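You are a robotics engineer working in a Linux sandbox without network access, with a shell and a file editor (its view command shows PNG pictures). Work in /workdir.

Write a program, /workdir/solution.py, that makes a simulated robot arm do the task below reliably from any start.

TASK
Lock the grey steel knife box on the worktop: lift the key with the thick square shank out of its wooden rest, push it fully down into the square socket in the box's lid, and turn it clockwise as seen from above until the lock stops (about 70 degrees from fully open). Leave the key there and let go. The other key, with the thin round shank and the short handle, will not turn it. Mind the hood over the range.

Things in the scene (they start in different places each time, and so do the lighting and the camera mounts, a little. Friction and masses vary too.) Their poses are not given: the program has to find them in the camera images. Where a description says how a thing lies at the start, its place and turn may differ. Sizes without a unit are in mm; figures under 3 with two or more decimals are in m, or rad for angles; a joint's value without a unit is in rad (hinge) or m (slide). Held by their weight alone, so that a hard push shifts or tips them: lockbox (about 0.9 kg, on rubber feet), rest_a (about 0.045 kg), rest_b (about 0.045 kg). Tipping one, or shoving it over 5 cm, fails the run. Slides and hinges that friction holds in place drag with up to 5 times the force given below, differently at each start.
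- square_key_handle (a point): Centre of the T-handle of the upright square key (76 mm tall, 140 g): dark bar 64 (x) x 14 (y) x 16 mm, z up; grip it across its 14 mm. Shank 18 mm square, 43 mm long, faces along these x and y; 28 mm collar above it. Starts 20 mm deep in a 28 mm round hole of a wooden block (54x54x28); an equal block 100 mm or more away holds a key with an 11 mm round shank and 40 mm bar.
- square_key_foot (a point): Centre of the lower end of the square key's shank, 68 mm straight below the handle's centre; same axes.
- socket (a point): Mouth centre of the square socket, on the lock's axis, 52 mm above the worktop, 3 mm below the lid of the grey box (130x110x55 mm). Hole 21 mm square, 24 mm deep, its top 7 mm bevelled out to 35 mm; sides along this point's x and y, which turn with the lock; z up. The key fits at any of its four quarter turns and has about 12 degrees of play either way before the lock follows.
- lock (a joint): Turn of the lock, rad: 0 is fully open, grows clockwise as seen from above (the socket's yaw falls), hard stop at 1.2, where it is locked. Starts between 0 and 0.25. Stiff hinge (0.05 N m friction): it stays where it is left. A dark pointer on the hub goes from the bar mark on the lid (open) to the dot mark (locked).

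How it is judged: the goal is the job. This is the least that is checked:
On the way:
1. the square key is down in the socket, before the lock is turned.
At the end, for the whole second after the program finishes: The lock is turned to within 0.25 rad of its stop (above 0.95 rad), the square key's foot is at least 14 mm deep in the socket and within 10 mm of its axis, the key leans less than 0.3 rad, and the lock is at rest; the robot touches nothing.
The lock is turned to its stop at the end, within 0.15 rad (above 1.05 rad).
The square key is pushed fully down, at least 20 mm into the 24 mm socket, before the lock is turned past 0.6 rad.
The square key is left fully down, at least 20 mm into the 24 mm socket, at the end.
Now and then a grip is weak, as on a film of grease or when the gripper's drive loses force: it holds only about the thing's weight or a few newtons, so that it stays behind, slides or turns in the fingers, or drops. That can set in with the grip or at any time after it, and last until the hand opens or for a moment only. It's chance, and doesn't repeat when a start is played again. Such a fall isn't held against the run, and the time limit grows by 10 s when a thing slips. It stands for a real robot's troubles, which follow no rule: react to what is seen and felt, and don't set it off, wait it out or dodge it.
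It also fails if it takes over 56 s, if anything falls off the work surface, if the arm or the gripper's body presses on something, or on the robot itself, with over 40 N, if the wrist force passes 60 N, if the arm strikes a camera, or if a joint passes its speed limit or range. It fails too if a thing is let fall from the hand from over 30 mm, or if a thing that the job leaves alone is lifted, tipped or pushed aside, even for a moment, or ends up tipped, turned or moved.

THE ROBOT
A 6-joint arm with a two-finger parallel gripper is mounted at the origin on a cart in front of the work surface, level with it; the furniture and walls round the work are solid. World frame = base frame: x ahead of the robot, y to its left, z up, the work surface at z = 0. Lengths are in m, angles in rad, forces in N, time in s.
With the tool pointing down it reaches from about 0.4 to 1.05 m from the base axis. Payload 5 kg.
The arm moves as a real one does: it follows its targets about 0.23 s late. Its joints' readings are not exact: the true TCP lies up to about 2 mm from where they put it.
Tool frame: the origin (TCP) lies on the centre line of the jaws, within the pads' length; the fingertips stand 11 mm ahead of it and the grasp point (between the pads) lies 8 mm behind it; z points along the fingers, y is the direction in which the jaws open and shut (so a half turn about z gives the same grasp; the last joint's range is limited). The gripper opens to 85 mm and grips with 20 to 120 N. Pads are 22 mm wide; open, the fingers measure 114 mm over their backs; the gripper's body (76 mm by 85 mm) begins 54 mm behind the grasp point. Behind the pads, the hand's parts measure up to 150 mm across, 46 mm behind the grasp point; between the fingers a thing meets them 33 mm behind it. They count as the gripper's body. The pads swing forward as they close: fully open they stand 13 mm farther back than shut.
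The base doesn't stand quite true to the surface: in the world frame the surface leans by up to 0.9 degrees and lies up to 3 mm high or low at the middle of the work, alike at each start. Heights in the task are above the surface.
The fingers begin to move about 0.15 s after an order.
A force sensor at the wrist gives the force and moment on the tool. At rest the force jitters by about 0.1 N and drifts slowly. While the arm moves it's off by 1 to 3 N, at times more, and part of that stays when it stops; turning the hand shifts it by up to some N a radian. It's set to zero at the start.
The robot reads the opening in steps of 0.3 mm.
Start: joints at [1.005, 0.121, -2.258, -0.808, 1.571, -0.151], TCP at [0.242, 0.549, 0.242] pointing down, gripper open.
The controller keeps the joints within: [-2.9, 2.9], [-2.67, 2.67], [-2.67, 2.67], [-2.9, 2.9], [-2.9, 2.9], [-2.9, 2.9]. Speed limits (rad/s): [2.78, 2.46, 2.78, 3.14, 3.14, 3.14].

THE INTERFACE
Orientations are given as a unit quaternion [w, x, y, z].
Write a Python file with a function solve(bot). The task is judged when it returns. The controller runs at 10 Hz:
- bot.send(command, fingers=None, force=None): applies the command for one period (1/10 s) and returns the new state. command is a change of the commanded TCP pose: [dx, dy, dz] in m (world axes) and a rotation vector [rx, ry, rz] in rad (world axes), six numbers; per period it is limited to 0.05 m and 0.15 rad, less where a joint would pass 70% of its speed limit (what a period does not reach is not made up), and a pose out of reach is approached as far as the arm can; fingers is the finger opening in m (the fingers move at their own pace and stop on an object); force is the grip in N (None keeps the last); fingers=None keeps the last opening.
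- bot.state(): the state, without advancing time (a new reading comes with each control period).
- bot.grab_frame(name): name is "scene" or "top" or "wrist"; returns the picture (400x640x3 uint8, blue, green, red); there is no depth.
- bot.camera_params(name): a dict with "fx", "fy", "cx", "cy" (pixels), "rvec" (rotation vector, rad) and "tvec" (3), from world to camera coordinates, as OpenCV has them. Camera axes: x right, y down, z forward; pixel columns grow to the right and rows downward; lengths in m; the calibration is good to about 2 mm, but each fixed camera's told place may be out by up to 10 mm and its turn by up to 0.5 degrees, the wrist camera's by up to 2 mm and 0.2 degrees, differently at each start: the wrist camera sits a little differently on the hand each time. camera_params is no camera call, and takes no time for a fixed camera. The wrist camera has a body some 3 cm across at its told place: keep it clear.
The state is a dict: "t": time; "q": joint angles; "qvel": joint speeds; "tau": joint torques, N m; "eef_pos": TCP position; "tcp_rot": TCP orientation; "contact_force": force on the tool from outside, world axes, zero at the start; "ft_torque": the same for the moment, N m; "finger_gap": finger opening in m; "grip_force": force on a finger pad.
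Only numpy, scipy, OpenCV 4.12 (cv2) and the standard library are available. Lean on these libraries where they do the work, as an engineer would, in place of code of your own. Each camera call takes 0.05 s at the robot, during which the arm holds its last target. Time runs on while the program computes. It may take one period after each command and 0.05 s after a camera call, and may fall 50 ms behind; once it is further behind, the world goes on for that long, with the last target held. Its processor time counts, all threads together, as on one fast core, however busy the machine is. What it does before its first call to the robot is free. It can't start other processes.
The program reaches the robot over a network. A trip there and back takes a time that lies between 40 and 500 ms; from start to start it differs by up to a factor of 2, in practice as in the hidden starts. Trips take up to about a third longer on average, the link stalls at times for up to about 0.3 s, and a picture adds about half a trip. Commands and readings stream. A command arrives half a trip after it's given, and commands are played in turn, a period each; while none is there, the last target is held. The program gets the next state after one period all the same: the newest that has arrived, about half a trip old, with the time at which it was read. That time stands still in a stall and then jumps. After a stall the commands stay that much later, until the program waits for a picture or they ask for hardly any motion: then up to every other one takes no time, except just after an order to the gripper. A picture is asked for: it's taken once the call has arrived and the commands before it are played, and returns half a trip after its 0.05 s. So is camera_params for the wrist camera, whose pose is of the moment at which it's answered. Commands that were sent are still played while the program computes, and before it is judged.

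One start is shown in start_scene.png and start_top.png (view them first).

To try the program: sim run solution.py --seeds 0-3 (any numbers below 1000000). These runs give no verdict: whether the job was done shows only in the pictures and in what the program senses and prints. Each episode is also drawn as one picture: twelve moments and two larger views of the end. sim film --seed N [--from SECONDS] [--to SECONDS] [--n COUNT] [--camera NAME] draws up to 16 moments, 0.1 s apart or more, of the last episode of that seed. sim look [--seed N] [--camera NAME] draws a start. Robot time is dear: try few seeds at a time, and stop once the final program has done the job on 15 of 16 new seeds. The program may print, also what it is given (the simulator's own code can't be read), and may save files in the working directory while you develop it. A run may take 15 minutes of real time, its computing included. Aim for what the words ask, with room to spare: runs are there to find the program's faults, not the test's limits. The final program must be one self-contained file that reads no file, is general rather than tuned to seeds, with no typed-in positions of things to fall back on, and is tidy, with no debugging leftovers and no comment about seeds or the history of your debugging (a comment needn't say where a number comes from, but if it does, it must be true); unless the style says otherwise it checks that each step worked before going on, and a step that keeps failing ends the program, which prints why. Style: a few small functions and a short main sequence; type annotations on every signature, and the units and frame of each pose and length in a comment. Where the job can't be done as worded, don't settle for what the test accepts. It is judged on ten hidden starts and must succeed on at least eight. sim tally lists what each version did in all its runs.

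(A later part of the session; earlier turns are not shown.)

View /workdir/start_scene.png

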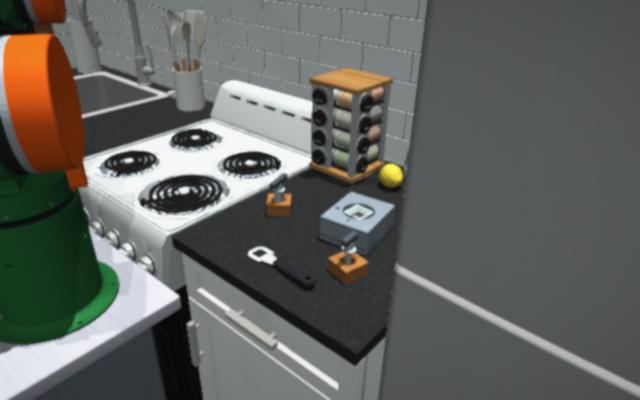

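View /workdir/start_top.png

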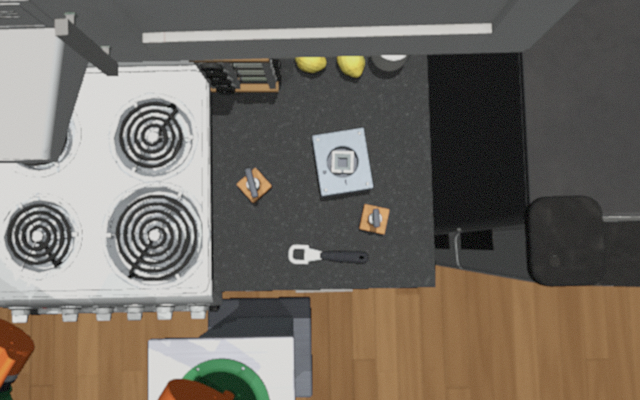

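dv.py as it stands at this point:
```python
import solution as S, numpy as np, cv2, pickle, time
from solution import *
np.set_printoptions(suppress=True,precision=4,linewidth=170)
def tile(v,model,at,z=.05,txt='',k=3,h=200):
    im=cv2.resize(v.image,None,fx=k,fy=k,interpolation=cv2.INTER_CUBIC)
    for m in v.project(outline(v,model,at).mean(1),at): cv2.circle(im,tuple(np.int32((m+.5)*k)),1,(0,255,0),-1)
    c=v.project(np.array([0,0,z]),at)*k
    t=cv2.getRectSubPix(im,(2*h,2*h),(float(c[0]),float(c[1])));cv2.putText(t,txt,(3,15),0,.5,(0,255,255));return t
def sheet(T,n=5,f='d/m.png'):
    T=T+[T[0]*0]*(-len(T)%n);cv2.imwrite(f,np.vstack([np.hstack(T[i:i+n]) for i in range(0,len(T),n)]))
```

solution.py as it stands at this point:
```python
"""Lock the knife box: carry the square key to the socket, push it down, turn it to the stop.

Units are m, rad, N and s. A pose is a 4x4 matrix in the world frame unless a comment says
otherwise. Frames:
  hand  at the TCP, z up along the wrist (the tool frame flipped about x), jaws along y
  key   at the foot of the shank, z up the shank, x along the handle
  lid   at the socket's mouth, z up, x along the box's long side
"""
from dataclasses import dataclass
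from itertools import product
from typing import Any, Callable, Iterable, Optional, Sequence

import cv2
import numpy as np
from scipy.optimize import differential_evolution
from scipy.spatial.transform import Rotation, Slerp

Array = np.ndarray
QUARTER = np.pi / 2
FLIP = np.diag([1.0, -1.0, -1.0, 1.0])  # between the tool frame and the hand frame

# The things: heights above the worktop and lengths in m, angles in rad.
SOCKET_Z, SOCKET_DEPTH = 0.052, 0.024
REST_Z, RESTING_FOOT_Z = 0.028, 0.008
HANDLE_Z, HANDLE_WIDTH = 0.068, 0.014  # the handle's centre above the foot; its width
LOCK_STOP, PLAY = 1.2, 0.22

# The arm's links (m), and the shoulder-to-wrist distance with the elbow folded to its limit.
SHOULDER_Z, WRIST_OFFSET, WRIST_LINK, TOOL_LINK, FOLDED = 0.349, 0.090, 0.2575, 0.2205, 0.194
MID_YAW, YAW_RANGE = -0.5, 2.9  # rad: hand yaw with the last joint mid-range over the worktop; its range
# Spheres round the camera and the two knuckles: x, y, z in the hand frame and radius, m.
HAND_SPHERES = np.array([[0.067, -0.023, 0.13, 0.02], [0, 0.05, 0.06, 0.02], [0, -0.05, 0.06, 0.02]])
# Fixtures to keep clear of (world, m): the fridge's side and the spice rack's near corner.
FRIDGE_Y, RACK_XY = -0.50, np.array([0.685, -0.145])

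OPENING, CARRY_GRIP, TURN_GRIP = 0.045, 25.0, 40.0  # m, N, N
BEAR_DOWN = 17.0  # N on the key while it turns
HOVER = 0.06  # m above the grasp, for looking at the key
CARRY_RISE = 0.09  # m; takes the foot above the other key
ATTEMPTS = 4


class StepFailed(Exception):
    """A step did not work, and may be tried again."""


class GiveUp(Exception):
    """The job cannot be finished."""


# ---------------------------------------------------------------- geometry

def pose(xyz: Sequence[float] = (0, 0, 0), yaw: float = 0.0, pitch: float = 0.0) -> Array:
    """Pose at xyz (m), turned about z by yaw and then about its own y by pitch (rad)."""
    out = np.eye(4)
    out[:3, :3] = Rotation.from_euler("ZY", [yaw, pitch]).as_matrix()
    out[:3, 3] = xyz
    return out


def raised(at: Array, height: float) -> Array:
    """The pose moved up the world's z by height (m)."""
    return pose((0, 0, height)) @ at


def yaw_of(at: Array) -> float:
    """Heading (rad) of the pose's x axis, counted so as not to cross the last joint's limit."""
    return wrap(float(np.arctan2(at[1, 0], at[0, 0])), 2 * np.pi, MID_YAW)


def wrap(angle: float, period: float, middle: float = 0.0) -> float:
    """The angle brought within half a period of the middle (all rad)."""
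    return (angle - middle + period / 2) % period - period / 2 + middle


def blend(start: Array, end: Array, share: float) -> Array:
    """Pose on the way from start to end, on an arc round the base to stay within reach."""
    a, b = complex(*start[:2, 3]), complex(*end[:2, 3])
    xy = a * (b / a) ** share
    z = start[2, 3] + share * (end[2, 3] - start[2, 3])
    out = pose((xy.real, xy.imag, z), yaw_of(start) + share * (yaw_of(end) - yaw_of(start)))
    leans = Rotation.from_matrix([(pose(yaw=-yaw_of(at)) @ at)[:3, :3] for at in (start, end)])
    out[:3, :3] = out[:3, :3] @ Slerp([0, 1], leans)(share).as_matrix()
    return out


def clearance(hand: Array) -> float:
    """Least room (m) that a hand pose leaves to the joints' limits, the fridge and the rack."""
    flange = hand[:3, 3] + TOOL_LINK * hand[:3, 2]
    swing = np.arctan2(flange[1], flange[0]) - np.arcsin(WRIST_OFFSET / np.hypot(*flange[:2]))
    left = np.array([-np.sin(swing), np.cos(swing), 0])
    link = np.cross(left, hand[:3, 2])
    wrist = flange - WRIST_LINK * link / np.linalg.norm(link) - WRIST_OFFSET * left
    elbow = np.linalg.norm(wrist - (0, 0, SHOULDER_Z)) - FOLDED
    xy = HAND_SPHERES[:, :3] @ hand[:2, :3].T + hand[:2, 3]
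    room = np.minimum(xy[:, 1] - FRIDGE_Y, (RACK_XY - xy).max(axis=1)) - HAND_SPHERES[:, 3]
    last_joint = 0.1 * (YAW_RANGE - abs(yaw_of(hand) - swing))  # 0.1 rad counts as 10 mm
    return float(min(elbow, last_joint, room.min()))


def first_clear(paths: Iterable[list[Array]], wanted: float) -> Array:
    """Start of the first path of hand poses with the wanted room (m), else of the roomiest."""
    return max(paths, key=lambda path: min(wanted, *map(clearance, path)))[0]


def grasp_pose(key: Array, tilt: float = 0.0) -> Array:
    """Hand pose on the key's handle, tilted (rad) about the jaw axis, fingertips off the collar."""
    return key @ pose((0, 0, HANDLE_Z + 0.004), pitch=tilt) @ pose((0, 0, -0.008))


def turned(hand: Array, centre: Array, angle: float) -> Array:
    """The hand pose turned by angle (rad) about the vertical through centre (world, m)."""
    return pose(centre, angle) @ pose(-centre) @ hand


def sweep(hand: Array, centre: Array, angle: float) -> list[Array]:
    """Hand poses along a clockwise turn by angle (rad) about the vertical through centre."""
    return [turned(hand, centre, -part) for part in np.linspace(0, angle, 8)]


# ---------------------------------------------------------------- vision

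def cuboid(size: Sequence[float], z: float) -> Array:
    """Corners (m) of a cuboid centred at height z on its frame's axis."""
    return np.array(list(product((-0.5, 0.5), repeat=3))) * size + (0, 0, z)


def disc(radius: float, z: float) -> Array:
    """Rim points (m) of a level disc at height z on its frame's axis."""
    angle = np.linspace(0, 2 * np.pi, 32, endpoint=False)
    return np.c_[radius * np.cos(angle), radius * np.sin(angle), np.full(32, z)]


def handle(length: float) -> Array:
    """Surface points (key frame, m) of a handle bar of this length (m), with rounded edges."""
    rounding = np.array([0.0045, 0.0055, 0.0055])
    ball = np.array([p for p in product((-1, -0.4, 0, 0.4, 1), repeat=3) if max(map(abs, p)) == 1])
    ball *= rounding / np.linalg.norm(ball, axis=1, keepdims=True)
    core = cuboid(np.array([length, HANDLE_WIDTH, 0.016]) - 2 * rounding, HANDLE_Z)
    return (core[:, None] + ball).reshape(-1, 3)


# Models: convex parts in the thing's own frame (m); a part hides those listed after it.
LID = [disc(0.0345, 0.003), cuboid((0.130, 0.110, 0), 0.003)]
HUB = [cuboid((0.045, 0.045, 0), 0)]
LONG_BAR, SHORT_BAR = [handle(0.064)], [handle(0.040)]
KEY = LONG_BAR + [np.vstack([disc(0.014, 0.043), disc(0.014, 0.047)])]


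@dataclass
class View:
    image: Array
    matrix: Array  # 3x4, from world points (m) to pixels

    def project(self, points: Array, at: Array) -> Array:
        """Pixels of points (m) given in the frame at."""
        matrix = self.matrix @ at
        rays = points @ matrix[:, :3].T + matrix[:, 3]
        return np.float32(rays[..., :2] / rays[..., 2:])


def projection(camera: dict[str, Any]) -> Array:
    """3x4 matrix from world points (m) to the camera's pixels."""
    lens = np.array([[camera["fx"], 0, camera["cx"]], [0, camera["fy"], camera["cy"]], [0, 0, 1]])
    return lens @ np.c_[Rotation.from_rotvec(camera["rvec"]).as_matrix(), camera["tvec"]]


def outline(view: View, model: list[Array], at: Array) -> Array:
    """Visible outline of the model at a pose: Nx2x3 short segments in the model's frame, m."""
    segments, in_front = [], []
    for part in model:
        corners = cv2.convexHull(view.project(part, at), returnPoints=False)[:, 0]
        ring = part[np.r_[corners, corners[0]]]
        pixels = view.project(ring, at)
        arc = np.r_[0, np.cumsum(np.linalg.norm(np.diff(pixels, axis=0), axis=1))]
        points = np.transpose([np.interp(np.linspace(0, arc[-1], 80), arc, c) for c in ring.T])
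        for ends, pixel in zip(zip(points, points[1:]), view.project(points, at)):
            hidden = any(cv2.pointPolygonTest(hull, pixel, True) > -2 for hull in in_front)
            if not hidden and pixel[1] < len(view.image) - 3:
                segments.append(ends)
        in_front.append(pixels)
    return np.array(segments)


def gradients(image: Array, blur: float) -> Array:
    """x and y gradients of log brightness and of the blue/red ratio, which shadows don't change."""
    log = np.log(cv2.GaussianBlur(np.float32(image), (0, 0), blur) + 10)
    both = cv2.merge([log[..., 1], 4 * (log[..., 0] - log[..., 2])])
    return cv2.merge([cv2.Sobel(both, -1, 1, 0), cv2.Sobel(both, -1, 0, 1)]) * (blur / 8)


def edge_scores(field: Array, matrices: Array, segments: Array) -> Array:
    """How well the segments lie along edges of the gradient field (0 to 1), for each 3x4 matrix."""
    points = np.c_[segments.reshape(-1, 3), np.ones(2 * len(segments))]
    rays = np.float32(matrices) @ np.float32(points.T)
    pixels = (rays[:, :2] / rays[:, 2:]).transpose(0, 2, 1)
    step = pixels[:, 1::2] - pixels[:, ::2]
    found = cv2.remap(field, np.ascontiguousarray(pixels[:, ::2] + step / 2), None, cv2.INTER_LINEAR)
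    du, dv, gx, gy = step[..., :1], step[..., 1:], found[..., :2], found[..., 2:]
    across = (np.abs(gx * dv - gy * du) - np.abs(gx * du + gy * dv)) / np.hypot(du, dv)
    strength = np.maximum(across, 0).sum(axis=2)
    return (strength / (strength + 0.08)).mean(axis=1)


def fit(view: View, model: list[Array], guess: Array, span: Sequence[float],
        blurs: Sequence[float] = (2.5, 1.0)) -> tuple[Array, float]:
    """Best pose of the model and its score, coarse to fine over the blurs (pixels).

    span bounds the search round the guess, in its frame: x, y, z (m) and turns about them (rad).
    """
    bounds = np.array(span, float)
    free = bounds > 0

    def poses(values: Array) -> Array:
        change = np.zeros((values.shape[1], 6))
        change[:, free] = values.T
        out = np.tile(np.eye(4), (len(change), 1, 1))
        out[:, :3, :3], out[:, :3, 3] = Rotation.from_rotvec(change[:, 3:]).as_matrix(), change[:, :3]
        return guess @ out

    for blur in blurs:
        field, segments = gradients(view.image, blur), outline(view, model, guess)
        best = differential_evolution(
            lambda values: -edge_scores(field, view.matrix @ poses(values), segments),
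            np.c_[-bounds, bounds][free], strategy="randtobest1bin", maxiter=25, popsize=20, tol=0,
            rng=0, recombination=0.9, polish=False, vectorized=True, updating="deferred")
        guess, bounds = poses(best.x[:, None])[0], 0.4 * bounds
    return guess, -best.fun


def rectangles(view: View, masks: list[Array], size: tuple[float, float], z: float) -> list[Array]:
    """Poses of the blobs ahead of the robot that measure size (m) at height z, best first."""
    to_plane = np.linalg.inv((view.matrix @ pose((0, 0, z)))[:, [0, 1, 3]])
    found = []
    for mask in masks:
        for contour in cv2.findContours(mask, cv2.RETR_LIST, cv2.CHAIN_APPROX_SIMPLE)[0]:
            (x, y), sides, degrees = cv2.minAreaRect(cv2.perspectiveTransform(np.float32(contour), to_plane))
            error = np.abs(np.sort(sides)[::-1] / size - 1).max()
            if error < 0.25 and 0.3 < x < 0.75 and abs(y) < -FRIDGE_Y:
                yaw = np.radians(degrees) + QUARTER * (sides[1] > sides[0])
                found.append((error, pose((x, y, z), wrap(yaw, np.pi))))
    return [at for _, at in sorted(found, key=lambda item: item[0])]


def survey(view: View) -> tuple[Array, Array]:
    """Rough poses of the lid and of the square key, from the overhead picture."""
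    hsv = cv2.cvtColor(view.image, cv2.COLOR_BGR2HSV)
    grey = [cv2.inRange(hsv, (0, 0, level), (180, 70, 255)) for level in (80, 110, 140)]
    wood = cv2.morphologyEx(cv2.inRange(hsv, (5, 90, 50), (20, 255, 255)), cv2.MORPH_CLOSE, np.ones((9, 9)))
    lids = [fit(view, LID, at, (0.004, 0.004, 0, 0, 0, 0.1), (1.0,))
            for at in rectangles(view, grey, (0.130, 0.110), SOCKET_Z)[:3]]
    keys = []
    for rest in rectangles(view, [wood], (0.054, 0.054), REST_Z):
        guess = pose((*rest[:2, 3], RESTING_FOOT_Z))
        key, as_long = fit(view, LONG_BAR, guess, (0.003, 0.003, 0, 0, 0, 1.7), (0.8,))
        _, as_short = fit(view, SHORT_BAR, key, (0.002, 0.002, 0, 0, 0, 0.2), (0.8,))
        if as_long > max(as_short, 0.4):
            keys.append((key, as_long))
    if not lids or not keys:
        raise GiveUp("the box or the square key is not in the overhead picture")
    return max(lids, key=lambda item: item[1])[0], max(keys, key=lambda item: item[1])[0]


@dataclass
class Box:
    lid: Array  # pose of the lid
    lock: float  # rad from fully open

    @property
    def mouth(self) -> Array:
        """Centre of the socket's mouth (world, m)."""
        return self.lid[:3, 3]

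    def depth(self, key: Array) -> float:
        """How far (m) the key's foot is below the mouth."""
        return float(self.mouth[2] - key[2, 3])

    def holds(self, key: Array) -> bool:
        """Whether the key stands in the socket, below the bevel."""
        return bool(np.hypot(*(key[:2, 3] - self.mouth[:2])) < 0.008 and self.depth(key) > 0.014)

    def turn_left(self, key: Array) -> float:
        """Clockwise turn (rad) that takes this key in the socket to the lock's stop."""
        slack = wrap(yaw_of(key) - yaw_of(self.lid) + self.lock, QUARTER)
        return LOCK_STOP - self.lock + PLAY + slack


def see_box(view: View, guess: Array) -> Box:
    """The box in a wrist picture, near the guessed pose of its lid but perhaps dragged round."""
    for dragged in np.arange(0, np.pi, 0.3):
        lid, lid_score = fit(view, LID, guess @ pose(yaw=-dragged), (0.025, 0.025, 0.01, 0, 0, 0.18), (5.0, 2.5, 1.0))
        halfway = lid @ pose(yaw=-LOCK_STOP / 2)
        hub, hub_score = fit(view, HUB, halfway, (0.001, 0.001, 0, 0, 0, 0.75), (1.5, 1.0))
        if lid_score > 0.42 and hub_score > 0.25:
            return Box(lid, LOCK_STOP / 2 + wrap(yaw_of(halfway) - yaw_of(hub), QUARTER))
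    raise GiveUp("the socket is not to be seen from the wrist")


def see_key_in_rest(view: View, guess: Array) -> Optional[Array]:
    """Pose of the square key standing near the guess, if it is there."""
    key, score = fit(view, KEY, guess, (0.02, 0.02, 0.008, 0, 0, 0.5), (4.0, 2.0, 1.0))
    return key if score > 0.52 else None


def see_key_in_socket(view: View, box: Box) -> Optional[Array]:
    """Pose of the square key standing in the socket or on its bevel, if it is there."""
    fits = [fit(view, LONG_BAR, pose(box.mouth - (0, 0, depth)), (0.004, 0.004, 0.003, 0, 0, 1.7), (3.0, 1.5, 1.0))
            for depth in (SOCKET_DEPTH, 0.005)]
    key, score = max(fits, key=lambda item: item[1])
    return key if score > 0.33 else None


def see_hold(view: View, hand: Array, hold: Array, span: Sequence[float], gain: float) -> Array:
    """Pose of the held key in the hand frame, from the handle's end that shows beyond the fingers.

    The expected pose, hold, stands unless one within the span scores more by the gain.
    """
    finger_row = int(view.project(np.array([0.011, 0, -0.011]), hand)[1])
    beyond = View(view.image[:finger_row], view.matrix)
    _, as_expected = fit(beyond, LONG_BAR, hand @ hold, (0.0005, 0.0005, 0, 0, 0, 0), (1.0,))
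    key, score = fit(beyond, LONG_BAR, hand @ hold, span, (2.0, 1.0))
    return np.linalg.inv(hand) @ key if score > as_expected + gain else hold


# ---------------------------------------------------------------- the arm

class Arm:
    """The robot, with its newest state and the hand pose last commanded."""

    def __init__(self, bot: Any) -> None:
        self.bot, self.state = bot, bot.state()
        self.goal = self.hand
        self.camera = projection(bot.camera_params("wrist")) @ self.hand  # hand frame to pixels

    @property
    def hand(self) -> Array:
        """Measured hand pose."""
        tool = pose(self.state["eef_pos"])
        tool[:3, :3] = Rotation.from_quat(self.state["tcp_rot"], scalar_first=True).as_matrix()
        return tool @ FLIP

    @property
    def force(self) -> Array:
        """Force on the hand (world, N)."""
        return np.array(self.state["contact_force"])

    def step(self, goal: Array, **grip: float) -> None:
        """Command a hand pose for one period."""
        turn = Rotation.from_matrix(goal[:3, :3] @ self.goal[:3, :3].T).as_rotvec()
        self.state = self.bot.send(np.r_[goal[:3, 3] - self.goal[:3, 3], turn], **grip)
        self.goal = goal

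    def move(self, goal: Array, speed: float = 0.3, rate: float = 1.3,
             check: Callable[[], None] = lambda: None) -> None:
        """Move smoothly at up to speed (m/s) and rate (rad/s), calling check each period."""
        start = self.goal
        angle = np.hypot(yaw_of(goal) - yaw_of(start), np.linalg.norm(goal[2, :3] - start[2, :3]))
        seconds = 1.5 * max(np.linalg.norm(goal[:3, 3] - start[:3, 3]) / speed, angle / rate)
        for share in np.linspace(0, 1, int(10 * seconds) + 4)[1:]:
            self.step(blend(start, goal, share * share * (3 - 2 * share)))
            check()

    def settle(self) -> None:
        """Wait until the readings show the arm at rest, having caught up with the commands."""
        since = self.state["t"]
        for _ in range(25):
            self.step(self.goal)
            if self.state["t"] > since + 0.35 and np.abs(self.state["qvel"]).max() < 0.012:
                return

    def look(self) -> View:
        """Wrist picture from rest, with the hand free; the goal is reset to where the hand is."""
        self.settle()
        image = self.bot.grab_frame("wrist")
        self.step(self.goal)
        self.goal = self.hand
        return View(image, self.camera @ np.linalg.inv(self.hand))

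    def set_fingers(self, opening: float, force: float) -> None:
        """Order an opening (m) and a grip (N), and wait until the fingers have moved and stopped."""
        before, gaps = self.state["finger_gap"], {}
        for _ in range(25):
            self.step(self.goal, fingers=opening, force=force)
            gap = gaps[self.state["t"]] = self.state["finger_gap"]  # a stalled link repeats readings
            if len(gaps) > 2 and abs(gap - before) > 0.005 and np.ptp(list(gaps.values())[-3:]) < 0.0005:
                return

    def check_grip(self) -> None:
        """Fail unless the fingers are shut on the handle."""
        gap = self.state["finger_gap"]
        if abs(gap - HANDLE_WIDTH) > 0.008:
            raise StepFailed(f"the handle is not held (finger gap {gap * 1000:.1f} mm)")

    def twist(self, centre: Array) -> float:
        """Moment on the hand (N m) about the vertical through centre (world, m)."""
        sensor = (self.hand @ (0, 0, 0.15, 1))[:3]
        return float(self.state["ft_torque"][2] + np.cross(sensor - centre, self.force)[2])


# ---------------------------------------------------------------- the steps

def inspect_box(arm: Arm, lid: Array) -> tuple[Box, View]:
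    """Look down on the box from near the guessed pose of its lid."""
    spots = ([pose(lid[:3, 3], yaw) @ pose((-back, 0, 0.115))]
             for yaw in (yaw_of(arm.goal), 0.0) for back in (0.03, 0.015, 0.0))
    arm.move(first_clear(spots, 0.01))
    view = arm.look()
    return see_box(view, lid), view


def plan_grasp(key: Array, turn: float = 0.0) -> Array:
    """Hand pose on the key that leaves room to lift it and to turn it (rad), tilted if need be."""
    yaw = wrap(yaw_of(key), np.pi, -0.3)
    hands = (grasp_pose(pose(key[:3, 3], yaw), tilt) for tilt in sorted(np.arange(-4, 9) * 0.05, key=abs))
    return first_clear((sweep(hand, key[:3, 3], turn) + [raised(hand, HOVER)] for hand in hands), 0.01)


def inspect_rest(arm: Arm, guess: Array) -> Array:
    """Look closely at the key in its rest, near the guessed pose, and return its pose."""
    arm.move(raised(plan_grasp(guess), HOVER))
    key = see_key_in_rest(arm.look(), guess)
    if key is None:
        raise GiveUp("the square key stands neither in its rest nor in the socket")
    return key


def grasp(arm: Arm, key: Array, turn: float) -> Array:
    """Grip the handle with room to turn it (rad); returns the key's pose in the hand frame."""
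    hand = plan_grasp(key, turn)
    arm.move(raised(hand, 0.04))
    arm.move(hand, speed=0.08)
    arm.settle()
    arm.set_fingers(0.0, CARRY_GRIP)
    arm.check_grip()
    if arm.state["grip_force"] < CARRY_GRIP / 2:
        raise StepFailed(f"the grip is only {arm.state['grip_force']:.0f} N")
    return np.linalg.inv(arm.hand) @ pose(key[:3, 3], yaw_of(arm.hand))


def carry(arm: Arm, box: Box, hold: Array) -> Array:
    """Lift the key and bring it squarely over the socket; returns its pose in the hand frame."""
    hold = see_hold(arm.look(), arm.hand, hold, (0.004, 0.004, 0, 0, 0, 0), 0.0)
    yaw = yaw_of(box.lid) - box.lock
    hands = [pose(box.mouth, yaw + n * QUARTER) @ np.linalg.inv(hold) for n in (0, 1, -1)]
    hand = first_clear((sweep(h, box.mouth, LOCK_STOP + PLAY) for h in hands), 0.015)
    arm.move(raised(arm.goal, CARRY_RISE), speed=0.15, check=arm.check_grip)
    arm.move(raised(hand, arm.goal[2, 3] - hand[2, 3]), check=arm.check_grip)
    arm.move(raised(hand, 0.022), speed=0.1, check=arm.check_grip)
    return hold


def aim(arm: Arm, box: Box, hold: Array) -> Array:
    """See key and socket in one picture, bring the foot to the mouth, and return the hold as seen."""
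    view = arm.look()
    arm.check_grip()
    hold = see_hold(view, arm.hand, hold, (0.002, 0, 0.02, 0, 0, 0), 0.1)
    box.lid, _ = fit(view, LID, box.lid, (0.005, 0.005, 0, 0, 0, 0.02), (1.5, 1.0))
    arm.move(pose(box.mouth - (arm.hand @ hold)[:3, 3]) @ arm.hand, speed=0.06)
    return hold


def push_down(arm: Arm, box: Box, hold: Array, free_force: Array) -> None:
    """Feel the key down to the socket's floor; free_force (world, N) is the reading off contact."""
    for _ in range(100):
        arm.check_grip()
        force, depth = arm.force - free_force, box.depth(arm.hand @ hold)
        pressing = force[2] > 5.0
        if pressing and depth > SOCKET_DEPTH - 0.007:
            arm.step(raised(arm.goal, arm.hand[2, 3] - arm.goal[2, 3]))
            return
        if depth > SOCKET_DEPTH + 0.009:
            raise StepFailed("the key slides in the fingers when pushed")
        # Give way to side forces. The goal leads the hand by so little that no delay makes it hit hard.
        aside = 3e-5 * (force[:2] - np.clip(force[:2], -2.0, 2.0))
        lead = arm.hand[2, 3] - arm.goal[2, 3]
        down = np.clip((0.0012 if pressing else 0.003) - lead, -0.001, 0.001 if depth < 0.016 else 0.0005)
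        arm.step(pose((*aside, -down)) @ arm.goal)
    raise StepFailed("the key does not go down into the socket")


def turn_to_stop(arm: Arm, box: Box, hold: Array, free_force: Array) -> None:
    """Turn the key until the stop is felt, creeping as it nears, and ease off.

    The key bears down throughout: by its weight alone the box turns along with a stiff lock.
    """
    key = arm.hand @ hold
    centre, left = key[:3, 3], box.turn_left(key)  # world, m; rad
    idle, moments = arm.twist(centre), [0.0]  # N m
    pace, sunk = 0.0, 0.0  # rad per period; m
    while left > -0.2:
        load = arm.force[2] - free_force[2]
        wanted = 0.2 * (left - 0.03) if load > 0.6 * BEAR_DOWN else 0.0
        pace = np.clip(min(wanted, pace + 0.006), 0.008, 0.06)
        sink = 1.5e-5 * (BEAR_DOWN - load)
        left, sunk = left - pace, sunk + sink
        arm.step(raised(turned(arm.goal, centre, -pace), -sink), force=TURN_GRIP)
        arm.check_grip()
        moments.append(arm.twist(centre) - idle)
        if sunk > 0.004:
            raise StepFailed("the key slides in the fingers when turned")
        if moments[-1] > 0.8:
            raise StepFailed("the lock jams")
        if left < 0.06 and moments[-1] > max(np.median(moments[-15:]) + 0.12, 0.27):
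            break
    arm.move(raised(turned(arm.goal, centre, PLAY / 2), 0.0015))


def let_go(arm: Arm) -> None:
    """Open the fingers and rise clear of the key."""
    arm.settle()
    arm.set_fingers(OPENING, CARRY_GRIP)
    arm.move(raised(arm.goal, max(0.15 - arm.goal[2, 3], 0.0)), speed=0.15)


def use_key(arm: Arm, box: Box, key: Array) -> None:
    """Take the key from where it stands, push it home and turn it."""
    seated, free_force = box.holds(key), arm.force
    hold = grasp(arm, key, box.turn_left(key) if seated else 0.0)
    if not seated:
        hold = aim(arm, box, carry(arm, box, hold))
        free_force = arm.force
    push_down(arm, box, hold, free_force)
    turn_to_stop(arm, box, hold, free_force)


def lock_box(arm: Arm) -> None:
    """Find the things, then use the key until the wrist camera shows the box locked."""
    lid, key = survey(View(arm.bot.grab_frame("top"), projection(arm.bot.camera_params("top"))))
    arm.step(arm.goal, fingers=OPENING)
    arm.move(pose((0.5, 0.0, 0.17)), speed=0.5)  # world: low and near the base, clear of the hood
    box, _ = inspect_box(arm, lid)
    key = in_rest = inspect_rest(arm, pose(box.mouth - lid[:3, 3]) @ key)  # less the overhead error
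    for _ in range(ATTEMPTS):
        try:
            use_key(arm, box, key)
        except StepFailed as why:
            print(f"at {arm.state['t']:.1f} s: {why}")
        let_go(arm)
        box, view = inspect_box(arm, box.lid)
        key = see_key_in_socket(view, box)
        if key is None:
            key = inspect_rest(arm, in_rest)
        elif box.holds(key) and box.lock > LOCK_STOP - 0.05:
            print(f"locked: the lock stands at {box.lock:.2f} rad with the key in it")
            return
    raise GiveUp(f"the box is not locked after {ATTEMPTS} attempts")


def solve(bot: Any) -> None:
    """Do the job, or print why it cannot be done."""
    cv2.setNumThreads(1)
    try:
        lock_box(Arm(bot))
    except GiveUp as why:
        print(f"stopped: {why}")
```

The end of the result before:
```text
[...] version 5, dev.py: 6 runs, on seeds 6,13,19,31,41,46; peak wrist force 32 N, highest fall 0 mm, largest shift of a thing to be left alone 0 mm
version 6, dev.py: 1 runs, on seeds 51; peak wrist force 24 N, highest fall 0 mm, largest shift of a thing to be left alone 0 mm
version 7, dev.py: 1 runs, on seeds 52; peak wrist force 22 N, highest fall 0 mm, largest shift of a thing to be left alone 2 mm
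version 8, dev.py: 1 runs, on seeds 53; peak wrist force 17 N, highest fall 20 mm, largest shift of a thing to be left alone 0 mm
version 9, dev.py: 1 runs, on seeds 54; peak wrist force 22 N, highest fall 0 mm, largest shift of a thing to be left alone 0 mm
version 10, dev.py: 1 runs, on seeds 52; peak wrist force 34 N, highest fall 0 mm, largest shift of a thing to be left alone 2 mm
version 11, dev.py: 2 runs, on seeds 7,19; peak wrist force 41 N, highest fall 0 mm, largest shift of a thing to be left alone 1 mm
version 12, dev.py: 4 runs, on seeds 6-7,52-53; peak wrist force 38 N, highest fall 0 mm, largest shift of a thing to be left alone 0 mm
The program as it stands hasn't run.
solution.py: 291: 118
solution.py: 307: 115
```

```bash
cd /workdir; cat > t14.py <<'E'
from dv import *
import glob
T=[]
for f in sorted(glob.glob('d/run_*')):
    L,F=pickle.load(open(f,'rb'))
    for st in('carry','aim'):
        x=[x for x in F if x[0]==st][1];im=cv2.resize(x[1][170:,200:330],None,fx=4,fy=4,interpolation=cv2.INTER_CUBIC)
        im=np.uint8(255*(im/255)**.6)
        for m in View(x[1],x[2]).project(outline(View(x[1],x[2]),x[3],x[6][0]).mean(1),x[6][0]): cv2.circle(im,tuple(np.int32((m+.5-(200,170))*4)),1,(0,255,0),-1)
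        T.append(cv2.copyMakeBorder(im,0,420-len(im) if len(im)<420 else 0,0,0,0)[:420])
sheet(T,4)
E
python t14.py
```

View /workdir/d/m.png

```bash
cd /workdir; sed -n '20,125p;270,520p' solution.py
```

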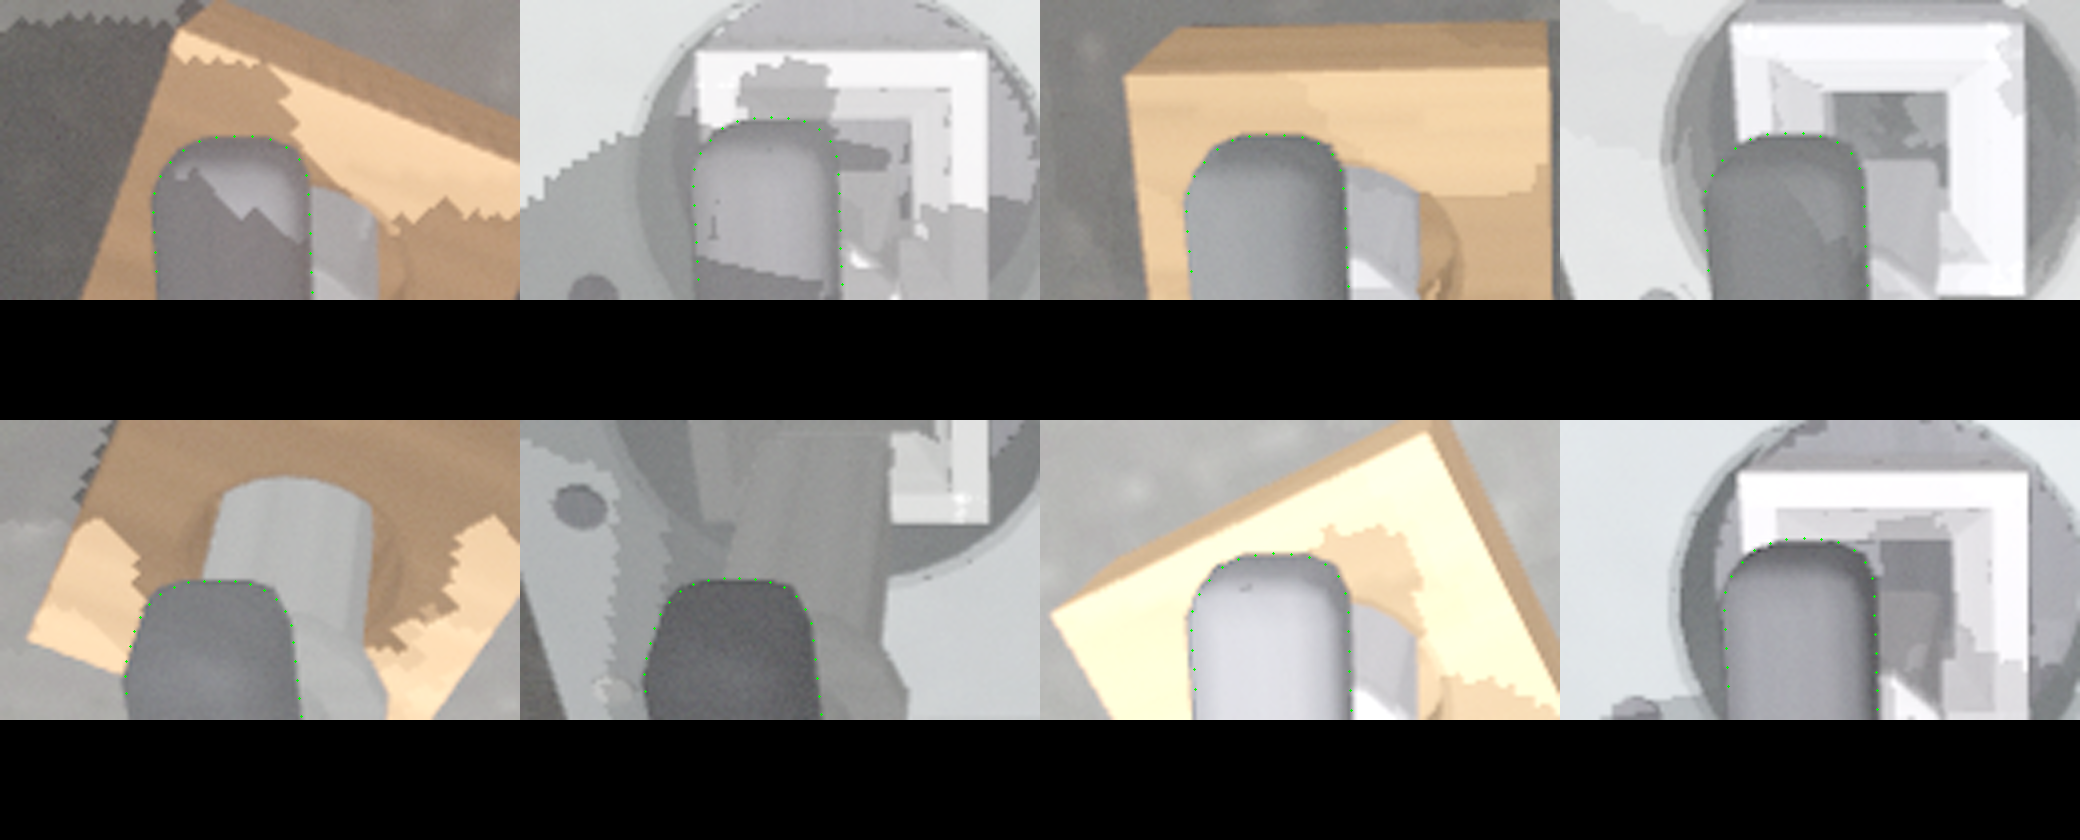

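```text
FLIP = np.diag([1.0, -1.0, -1.0, 1.0])  # between the tool frame and the hand frame

# The things: heights above the worktop and lengths in m, angles in rad.
SOCKET_Z, SOCKET_DEPTH = 0.052, 0.024
REST_Z, RESTING_FOOT_Z = 0.028, 0.008
HANDLE_Z, HANDLE_WIDTH = 0.068, 0.014  # the handle's centre above the foot; its width
LOCK_STOP, PLAY = 1.2, 0.22

# The arm's links (m), and the shoulder-to-wrist distance with the elbow folded to its limit.
SHOULDER_Z, WRIST_OFFSET, WRIST_LINK, TOOL_LINK, FOLDED = 0.349, 0.090, 0.2575, 0.2205, 0.194
MID_YAW, YAW_RANGE = -0.5, 2.9  # rad: hand yaw with the last joint mid-range over the worktop; its range
# Spheres round the camera and the two knuckles: x, y, z in the hand frame and radius, m.
HAND_SPHERES = np.array([[0.067, -0.023, 0.13, 0.02], [0, 0.05, 0.06, 0.02], [0, -0.05, 0.06, 0.02]])
# Fixtures to keep clear of (world, m): the fridge's side and the spice rack's near corner.
FRIDGE_Y, RACK_XY = -0.50, np.array([0.685, -0.145])

OPENING, CARRY_GRIP, TURN_GRIP = 0.045, 25.0, 40.0  # m, N, N
BEAR_DOWN = 17.0  # N on the key while it turns
HOVER = 0.06  # m above the grasp, for looking at the key
CARRY_RISE = 0.09  # m; takes the foot above the other key
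ATTEMPTS = 4


class StepFailed(Exception):
    """A step did not work, and may be tried again."""


class GiveUp(Exception):
    """The job cannot be finished."""


# ---------------------------------------------------------------- geometry

def pose(xyz: Sequence[float] = (0, 0, 0), yaw: float = 0.0, pitch: float = 0.0) -> Array:
    """Pose at xyz (m), turned about z by yaw and then about its own y by pitch (rad)."""
    out = np.eye(4)
    out[:3, :3] = Rotation.from_euler("ZY", [yaw, pitch]).as_matrix()
    out[:3, 3] = xyz
    return out


def raised(at: Array, height: float) -> Array:
    """The pose moved up the world's z by height (m)."""
    return pose((0, 0, height)) @ at


def yaw_of(at: Array) -> float:
    """Heading (rad) of the pose's x axis, counted so as not to cross the last joint's limit."""
    return wrap(float(np.arctan2(at[1, 0], at[0, 0])), 2 * np.pi, MID_YAW)


def wrap(angle: float, period: float, middle: float = 0.0) -> float:
    """The angle brought within half a period of the middle (all rad)."""
    return (angle - middle + period / 2) % period - period / 2 + middle


def blend(start: Array, end: Array, share: float) -> Array:
    """Pose on the way from start to end, on an arc round the base to stay within reach."""
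    a, b = complex(*start[:2, 3]), complex(*end[:2, 3])
    xy = a * (b / a) ** share
    z = start[2, 3] + share * (end[2, 3] - start[2, 3])
    out = pose((xy.real, xy.imag, z), yaw_of(start) + share * (yaw_of(end) - yaw_of(start)))
    leans = Rotation.from_matrix([(pose(yaw=-yaw_of(at)) @ at)[:3, :3] for at in (start, end)])
    out[:3, :3] = out[:3, :3] @ Slerp([0, 1], leans)(share).as_matrix()
    return out


def clearance(hand: Array) -> float:
    """Least room (m) that a hand pose leaves to the joints' limits, the fridge and the rack."""
    flange = hand[:3, 3] + TOOL_LINK * hand[:3, 2]
    swing = np.arctan2(flange[1], flange[0]) - np.arcsin(WRIST_OFFSET / np.hypot(*flange[:2]))
    left = np.array([-np.sin(swing), np.cos(swing), 0])
    link = np.cross(left, hand[:3, 2])
    wrist = flange - WRIST_LINK * link / np.linalg.norm(link) - WRIST_OFFSET * left
    elbow = np.linalg.norm(wrist - (0, 0, SHOULDER_Z)) - FOLDED
    xy = HAND_SPHERES[:, :3] @ hand[:2, :3].T + hand[:2, 3]
    room = np.minimum(xy[:, 1] - FRIDGE_Y, (RACK_XY - xy).max(axis=1)) - HAND_SPHERES[:, 3]
    last_joint = 0.1 * (YAW_RANGE - abs(yaw_of(hand) - swing))  # 0.1 rad counts as 10 mm
    return float(min(elbow, last_joint, room.min()))


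def first_clear(paths: Iterable[list[Array]], wanted: float) -> Array:
    """Start of the first path of hand poses with the wanted room (m), else of the roomiest."""
    return max(paths, key=lambda path: min(wanted, *map(clearance, path)))[0]


def grasp_pose(key: Array, tilt: float = 0.0) -> Array:
    """Hand pose on the key's handle, tilted (rad) about the jaw axis, fingertips off the collar."""
    return key @ pose((0, 0, HANDLE_Z + 0.004), pitch=tilt) @ pose((0, 0, -0.008))


def turned(hand: Array, centre: Array, angle: float) -> Array:
    """The hand pose turned by angle (rad) about the vertical through centre (world, m)."""
    return pose(centre, angle) @ pose(-centre) @ hand


def sweep(hand: Array, centre: Array, angle: float) -> list[Array]:
    """Hand poses along a clockwise turn by angle (rad) about the vertical through centre."""
    return [turned(hand, centre, -part) for part in np.linspace(0, angle, 8)]


# ---------------------------------------------------------------- vision

def cuboid(size: Sequence[float], z: float) -> Array:
    """Corners (m) of a cuboid centred at height z on its frame's axis."""
    return np.array(list(product((-0.5, 0.5), repeat=3))) * size + (0, 0, z)
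    def mouth(self) -> Array:
        """Centre of the socket's mouth (world, m)."""
        return self.lid[:3, 3]

    def depth(self, key: Array) -> float:
        """How far (m) the key's foot is below the mouth."""
        return float(self.mouth[2] - key[2, 3])

    def holds(self, key: Array) -> bool:
        """Whether the key stands in the socket, below the bevel."""
        return bool(np.hypot(*(key[:2, 3] - self.mouth[:2])) < 0.008 and self.depth(key) > 0.014)

    def turn_left(self, key: Array) -> float:
        """Clockwise turn (rad) that takes this key in the socket to the lock's stop."""
        slack = wrap(yaw_of(key) - yaw_of(self.lid) + self.lock, QUARTER)
        return LOCK_STOP - self.lock + PLAY + slack


def see_box(view: View, guess: Array) -> Box:
    """The box in a wrist picture, near the guessed pose of its lid but perhaps dragged round."""
    for dragged in np.arange(0, np.pi, 0.3):
        lid, lid_score = fit(view, LID, guess @ pose(yaw=-dragged), (0.025, 0.025, 0.01, 0, 0, 0.18), (5.0, 2.5, 1.0))
        halfway = lid @ pose(yaw=-LOCK_STOP / 2)
        hub, hub_score = fit(view, HUB, halfway, (0.001, 0.001, 0, 0, 0, 0.75), (1.5, 1.0))
        if lid_score > 0.42 and hub_score > 0.25:
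            return Box(lid, LOCK_STOP / 2 + wrap(yaw_of(halfway) - yaw_of(hub), QUARTER))
    raise GiveUp("the socket is not to be seen from the wrist")


def see_key_in_rest(view: View, guess: Array) -> Optional[Array]:
    """Pose of the square key standing near the guess, if it is there."""
    key, score = fit(view, KEY, guess, (0.02, 0.02, 0.008, 0, 0, 0.5), (4.0, 2.0, 1.0))
    return key if score > 0.52 else None


def see_key_in_socket(view: View, box: Box) -> Optional[Array]:
    """Pose of the square key standing in the socket or on its bevel, if it is there."""
    fits = [fit(view, LONG_BAR, pose(box.mouth - (0, 0, depth)), (0.004, 0.004, 0.003, 0, 0, 1.7), (3.0, 1.5, 1.0))
            for depth in (SOCKET_DEPTH, 0.005)]
    key, score = max(fits, key=lambda item: item[1])
    return key if score > 0.33 else None


def see_hold(view: View, hand: Array, hold: Array, span: Sequence[float], gain: float) -> Array:
    """Pose of the held key in the hand frame, from the handle's end that shows beyond the fingers.

    The expected pose, hold, stands unless one within the span scores more by the gain.
    """
    finger_row = int(view.project(np.array([0.011, 0, -0.011]), hand)[1])
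    beyond = View(view.image[:finger_row], view.matrix)
    _, as_expected = fit(beyond, LONG_BAR, hand @ hold, (0.0005, 0.0005, 0, 0, 0, 0), (1.0,))
    key, score = fit(beyond, LONG_BAR, hand @ hold, span, (2.0, 1.0))
    return np.linalg.inv(hand) @ key if score > as_expected + gain else hold


# ---------------------------------------------------------------- the arm

class Arm:
    """The robot, with its newest state and the hand pose last commanded."""

    def __init__(self, bot: Any) -> None:
        self.bot, self.state = bot, bot.state()
        self.goal = self.hand
        self.camera = projection(bot.camera_params("wrist")) @ self.hand  # hand frame to pixels

    @property
    def hand(self) -> Array:
        """Measured hand pose."""
        tool = pose(self.state["eef_pos"])
        tool[:3, :3] = Rotation.from_quat(self.state["tcp_rot"], scalar_first=True).as_matrix()
        return tool @ FLIP

    @property
    def force(self) -> Array:
        """Force on the hand (world, N)."""
        return np.array(self.state["contact_force"])

    def step(self, goal: Array, **grip: float) -> None:
        """Command a hand pose for one period."""
        turn = Rotation.from_matrix(goal[:3, :3] @ self.goal[:3, :3].T).as_rotvec()
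        self.state = self.bot.send(np.r_[goal[:3, 3] - self.goal[:3, 3], turn], **grip)
        self.goal = goal

    def move(self, goal: Array, speed: float = 0.3, rate: float = 1.3,
             check: Callable[[], None] = lambda: None) -> None:
        """Move smoothly at up to speed (m/s) and rate (rad/s), calling check each period."""
        start = self.goal
        angle = np.hypot(yaw_of(goal) - yaw_of(start), np.linalg.norm(goal[2, :3] - start[2, :3]))
        seconds = 1.5 * max(np.linalg.norm(goal[:3, 3] - start[:3, 3]) / speed, angle / rate)
        for share in np.linspace(0, 1, int(10 * seconds) + 4)[1:]:
            self.step(blend(start, goal, share * share * (3 - 2 * share)))
            check()

    def settle(self) -> None:
        """Wait until the readings show the arm at rest, having caught up with the commands."""
        since = self.state["t"]
        for _ in range(25):
            self.step(self.goal)
            if self.state["t"] > since + 0.35 and np.abs(self.state["qvel"]).max() < 0.012:
                return

    def look(self) -> View:
        """Wrist picture from rest, with the hand free; the goal is reset to where the hand is."""
        self.settle()
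        image = self.bot.grab_frame("wrist")
        self.step(self.goal)
        self.goal = self.hand
        return View(image, self.camera @ np.linalg.inv(self.hand))

    def set_fingers(self, opening: float, force: float) -> None:
        """Order an opening (m) and a grip (N), and wait until the fingers have moved and stopped."""
        before, gaps = self.state["finger_gap"], {}
        for _ in range(25):
            self.step(self.goal, fingers=opening, force=force)
            gap = gaps[self.state["t"]] = self.state["finger_gap"]  # a stalled link repeats readings
            if len(gaps) > 2 and abs(gap - before) > 0.005 and np.ptp(list(gaps.values())[-3:]) < 0.0005:
                return

    def check_grip(self) -> None:
        """Fail unless the fingers are shut on the handle."""
        gap = self.state["finger_gap"]
        if abs(gap - HANDLE_WIDTH) > 0.008:
            raise StepFailed(f"the handle is not held (finger gap {gap * 1000:.1f} mm)")

    def twist(self, centre: Array) -> float:
        """Moment on the hand (N m) about the vertical through centre (world, m)."""
        sensor = (self.hand @ (0, 0, 0.15, 1))[:3]
        return float(self.state["ft_torque"][2] + np.cross(sensor - centre, self.force)[2])


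# ---------------------------------------------------------------- the steps

def inspect_box(arm: Arm, lid: Array) -> tuple[Box, View]:
    """Look down on the box from near the guessed pose of its lid."""
    spots = ([pose(lid[:3, 3], yaw) @ pose((-back, 0, 0.115))]
             for yaw in (yaw_of(arm.goal), 0.0) for back in (0.03, 0.015, 0.0))
    arm.move(first_clear(spots, 0.01))
    view = arm.look()
    return see_box(view, lid), view


def plan_grasp(key: Array, turn: float = 0.0) -> Array:
    """Hand pose on the key that leaves room to lift it and to turn it (rad), tilted if need be."""
    yaw = wrap(yaw_of(key), np.pi, -0.3)
    hands = (grasp_pose(pose(key[:3, 3], yaw), tilt) for tilt in sorted(np.arange(-4, 9) * 0.05, key=abs))
    return first_clear((sweep(hand, key[:3, 3], turn) + [raised(hand, HOVER)] for hand in hands), 0.01)


def inspect_rest(arm: Arm, guess: Array) -> Array:
    """Look closely at the key in its rest, near the guessed pose, and return its pose."""
    arm.move(raised(plan_grasp(guess), HOVER))
    key = see_key_in_rest(arm.look(), guess)
    if key is None:
        raise GiveUp("the square key stands neither in its rest nor in the socket")
    return key


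def grasp(arm: Arm, key: Array, turn: float) -> Array:
    """Grip the handle with room to turn it (rad); returns the key's pose in the hand frame."""
    hand = plan_grasp(key, turn)
    arm.move(raised(hand, 0.04))
    arm.move(hand, speed=0.08)
    arm.settle()
    arm.set_fingers(0.0, CARRY_GRIP)
    arm.check_grip()
    if arm.state["grip_force"] < CARRY_GRIP / 2:
        raise StepFailed(f"the grip is only {arm.state['grip_force']:.0f} N")
    return np.linalg.inv(arm.hand) @ pose(key[:3, 3], yaw_of(arm.hand))


def carry(arm: Arm, box: Box, hold: Array) -> Array:
    """Lift the key and bring it squarely over the socket; returns its pose in the hand frame."""
    hold = see_hold(arm.look(), arm.hand, hold, (0.004, 0.004, 0, 0, 0, 0), 0.0)
    yaw = yaw_of(box.lid) - box.lock
    hands = [pose(box.mouth, yaw + n * QUARTER) @ np.linalg.inv(hold) for n in (0, 1, -1)]
    hand = first_clear((sweep(h, box.mouth, LOCK_STOP + PLAY) for h in hands), 0.015)
    arm.move(raised(arm.goal, CARRY_RISE), speed=0.15, check=arm.check_grip)
    arm.move(raised(hand, arm.goal[2, 3] - hand[2, 3]), check=arm.check_grip)
    arm.move(raised(hand, 0.022), speed=0.1, check=arm.check_grip)
    return hold


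def aim(arm: Arm, box: Box, hold: Array) -> Array:
    """See key and socket in one picture, bring the foot to the mouth, and return the hold as seen."""
    view = arm.look()
    arm.check_grip()
    hold = see_hold(view, arm.hand, hold, (0.002, 0, 0.02, 0, 0, 0), 0.1)
    box.lid, _ = fit(view, LID, box.lid, (0.005, 0.005, 0, 0, 0, 0.02), (1.5, 1.0))
    arm.move(pose(box.mouth - (arm.hand @ hold)[:3, 3]) @ arm.hand, speed=0.06)
    return hold


def push_down(arm: Arm, box: Box, hold: Array, free_force: Array) -> None:
    """Feel the key down to the socket's floor; free_force (world, N) is the reading off contact."""
    for _ in range(100):
        arm.check_grip()
        force, depth = arm.force - free_force, box.depth(arm.hand @ hold)
        pressing = force[2] > 5.0
        if pressing and depth > SOCKET_DEPTH - 0.007:
            arm.step(raised(arm.goal, arm.hand[2, 3] - arm.goal[2, 3]))
            return
        if depth > SOCKET_DEPTH + 0.009:
            raise StepFailed("the key slides in the fingers when pushed")
        # Give way to side forces. The goal leads the hand by so little that no delay makes it hit hard.
        aside = 3e-5 * (force[:2] - np.clip(force[:2], -2.0, 2.0))
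        lead = arm.hand[2, 3] - arm.goal[2, 3]
        down = np.clip((0.0012 if pressing else 0.003) - lead, -0.001, 0.001 if depth < 0.016 else 0.0005)
        arm.step(pose((*aside, -down)) @ arm.goal)
    raise StepFailed("the key does not go down into the socket")


def turn_to_stop(arm: Arm, box: Box, hold: Array, free_force: Array) -> None:
    """Turn the key until the stop is felt, creeping as it nears, and ease off.

    The key bears down throughout: by its weight alone the box turns along with a stiff lock.
    """
    key = arm.hand @ hold
    centre, left = key[:3, 3], box.turn_left(key)  # world, m; rad
    idle, moments = arm.twist(centre), [0.0]  # N m
    pace, sunk = 0.0, 0.0  # rad per period; m
    while left > -0.2:
        load = arm.force[2] - free_force[2]
        wanted = 0.2 * (left - 0.03) if load > 0.6 * BEAR_DOWN else 0.0
        pace = np.clip(min(wanted, pace + 0.006), 0.008, 0.06)
        sink = 1.5e-5 * (BEAR_DOWN - load)
        left, sunk = left - pace, sunk + sink
        arm.step(raised(turned(arm.goal, centre, -pace), -sink), force=TURN_GRIP)
        arm.check_grip()
        moments.append(arm.twist(centre) - idle)
        if sunk > 0.004:
            raise StepFailed("the key slides in the fingers when turned")
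        if moments[-1] > 0.8:
            raise StepFailed("the lock jams")
        if left < 0.06 and moments[-1] > max(np.median(moments[-15:]) + 0.12, 0.27):
            break
    arm.move(raised(turned(arm.goal, centre, PLAY / 2), 0.0015))


def let_go(arm: Arm) -> None:
    """Open the fingers and rise clear of the key."""
    arm.settle()
    arm.set_fingers(OPENING, CARRY_GRIP)
    arm.move(raised(arm.goal, max(0.15 - arm.goal[2, 3], 0.0)), speed=0.15)


def use_key(arm: Arm, box: Box, key: Array) -> None:
    """Take the key from where it stands, push it home and turn it."""
    seated, free_force = box.holds(key), arm.force
    hold = grasp(arm, key, box.turn_left(key) if seated else 0.0)
    if not seated:
        hold = aim(arm, box, carry(arm, box, hold))
```

```bash
cd /workdir; python - <<'E'
s=open('solution.py').read()
def rep(a,b,n=1):
    global s
    assert s.count(a)==n,a
    s=s.replace(a,b)
s=s.replace("turn_left","turn_to_go")
rep("CARRY_RISE = 0.09  # m; takes the foot above the other key","CARRY_RISE = 0.10  # m; keeps the foot above the other key even if the key slides in the fingers")
rep('''        lid, lid_score = fit(view, LID, guess @ pose(yaw=-dragged), (0.025, 0.025, 0.01, 0, 0, 0.18), (5.0, 2.5, 1.0))
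''','''        start = guess @ pose(yaw=-dragged)
        lid, lid_score = fit(view, LID, start, (0.025, 0.025, 0.01, 0, 0, 0.18), (5.0, 2.5, 1.0))
''')
rep('''    fits = [fit(view, LONG_BAR, pose(box.mouth - (0, 0, depth)), (0.004, 0.004, 0.003, 0, 0, 1.7), (3.0, 1.5, 1.0))
            for depth in (SOCKET_DEPTH, 0.005)]
    key, score = max(fits, key=lambda item: item[1])
''','''    span, blurs = (0.004, 0.004, 0.003, 0, 0, 1.7), (3.0, 1.5, 1.0)
    down = fit(view, LONG_BAR, pose(box.mouth - (0, 0, SOCKET_DEPTH)), span, blurs)
    perched = fit(view, LONG_BAR, pose(box.mouth - (0, 0, 0.005)), span, blurs)
    key, score = perched if perched[1] > down[1] + 0.04 else down
''')
rep('''    hold = see_hold(view, arm.hand, hold, (0.002, 0, 0.02, 0, 0, 0), 0.1)
    box.lid, _ = fit(view, LID, box.lid, (0.005, 0.005, 0, 0, 0, 0.02), (1.5, 1.0))
    arm.move(pose(box.mouth - (arm.hand @ hold)[:3, 3]) @ arm.hand, speed=0.06)
    return hold
''','''    seen = see_hold(view, arm.hand, hold, (0.002, 0, 0.02, 0, 0, 0), 0.1)
    slid = hold[2, 3] - seen[2, 3]  # m, down the hand's z
    if slid > 0.003:
        print(f"the key has slid {slid * 1000:.0f} mm in the fingers")
    box.lid, _ = fit(view, LID, box.lid, (0.005, 0.005, 0, 0, 0, 0.02), (1.5, 1.0))
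    arm.move(pose(box.mouth - (arm.hand @ seen)[:3, 3]) @ arm.hand, speed=0.06)
    return seen
''')
rep('''    for _ in range(100):
        arm.check_grip()
''','''    blocked = 0  # periods spent pressing short of the floor
    for _ in range(120):
        arm.check_grip()
''')
rep('''            raise StepFailed("the key slides in the fingers when pushed")
''','''            raise StepFailed("the key slides in the fingers when pushed")
        blocked += int(pressing)
        if blocked > 30:
            break
''')
rep("sink = 1.5e-5 *","sink = 1.2e-5 *")
rep("    pace, sunk = 0.0, 0.0  # rad per period; m","    pace, sunk = 0.0, 0.0  # rad per period; m down the world's z")
rep('''MID_YAW, YAW_RANGE = -0.5, 2.9  # rad: hand yaw with the last joint mid-range over the worktop; its range
''','''# Hand yaw over the worktop with the last joint at zero, and that joint's range each way, rad.
MID_YAW, YAW_RANGE = -0.5, 2.9
''')
rep("def grasp_pose(key: Array, tilt: float = 0.0)","def grasp_pose(key: Array, tilt: float)")
rep('''    arm.move(pose((0.5, 0.0, 0.17)), speed=0.5)  # world: low and near the base, clear of the hood''','''    arm.move(pose((0.5, 0.0, 0.17)), speed=0.5)  # world, m: low and near the base, clear of the hood''')
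open('solution.py','w').write(s)
E
python -m pyflakes solution.py 2>/dev/null; sim run solution.py --seeds 1000-1007
```

```text
seed 1000: ran (30.63 s, 0.69 s of it while the program computed)
  peaks (forces smoothed over 0.04 s; joint_speed as a share of its limit): {'wrist_N': 22.52, 'joint_speed': 0.3}
  printed:
    locked: the lock stands at 1.21 rad with the key in it
seed 1001: ran (28.97 s, 0.68 s of it while the program computed)
  peaks (forces smoothed over 0.04 s; joint_speed as a share of its limit): {'wrist_N': 21.76, 'joint_speed': 0.3}
  printed:
    locked: the lock stands at 1.21 rad with the key in it
seed 1002: ran (30.39 s, 0.69 s of it while the program computed)
  peaks (forces smoothed over 0.04 s; joint_speed as a share of its limit): {'wrist_N': 20.4, 'joint_speed': 0.3}
  printed:
    locked: the lock stands at 1.20 rad with the key in it
seed 1003: ran (29.22 s, 0.66 s of it while the program computed)
  peaks (forces smoothed over 0.04 s; joint_speed as a share of its limit): {'wrist_N': 26.55, 'joint_speed': 0.3}
  printed:
    locked: the lock stands at 1.20 rad with the key in it
seed 1004: ran (28.82 s, 0.62 s of it while the program computed)
  peaks (forces smoothed over 0.04 s; joint_speed as a share of its limit): {'wrist_N': 22.29, 'joint_speed': 0.38}
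  printed:
    locked: the lock stands at 1.20 rad with the key in it
seed 1005: ran (28.92 s, 0.67 s of it while the program computed)
  peaks (forces smoothed over 0.04 s; joint_speed as a share of its limit): {'wrist_N': 24.47, 'joint_speed': 0.3}
  printed:
    locked: the lock stands at 1.20 rad with the key in it
seed 1006: ran (30.5 s, 0.68 s of it while the program computed)
  peaks (forces smoothed over 0.04 s; joint_speed as a share of its limit): {'wrist_N': 25.02, 'joint_speed': 0.3}
  printed:
    locked: the lock stands at 1.20 rad with the key in it
seed 1007: ran (28.71 s, 0.67 s of it while the program computed)
  peaks (forces smoothed over 0.04 s; joint_speed as a share of its limit): {'wrist_N': 21.85, 'joint_speed': 0.3}
  printed:
    locked: the lock stands at 1.20 rad with the key in it
seed 1000 drawn, picture: /workdir/pics/film_32_1000.png
seed 1001 drawn, picture: /workdir/pics/film_32_1001.png
seed 1002 drawn, picture: /workdir/pics/film_32_1002.png
seed 1003 drawn, picture: /workdir/pics/film_32_1003.png
seed 1004 drawn, picture: /workdir/pics/film_32_1004.png
seed 1005 drawn, picture: /workdir/pics/film_32_1005.png
seed 1006 drawn, picture: /workdir/pics/film_32_1006.png
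seed 1007 drawn, picture: /workdir/pics/film_32_1007.png
8 run
```

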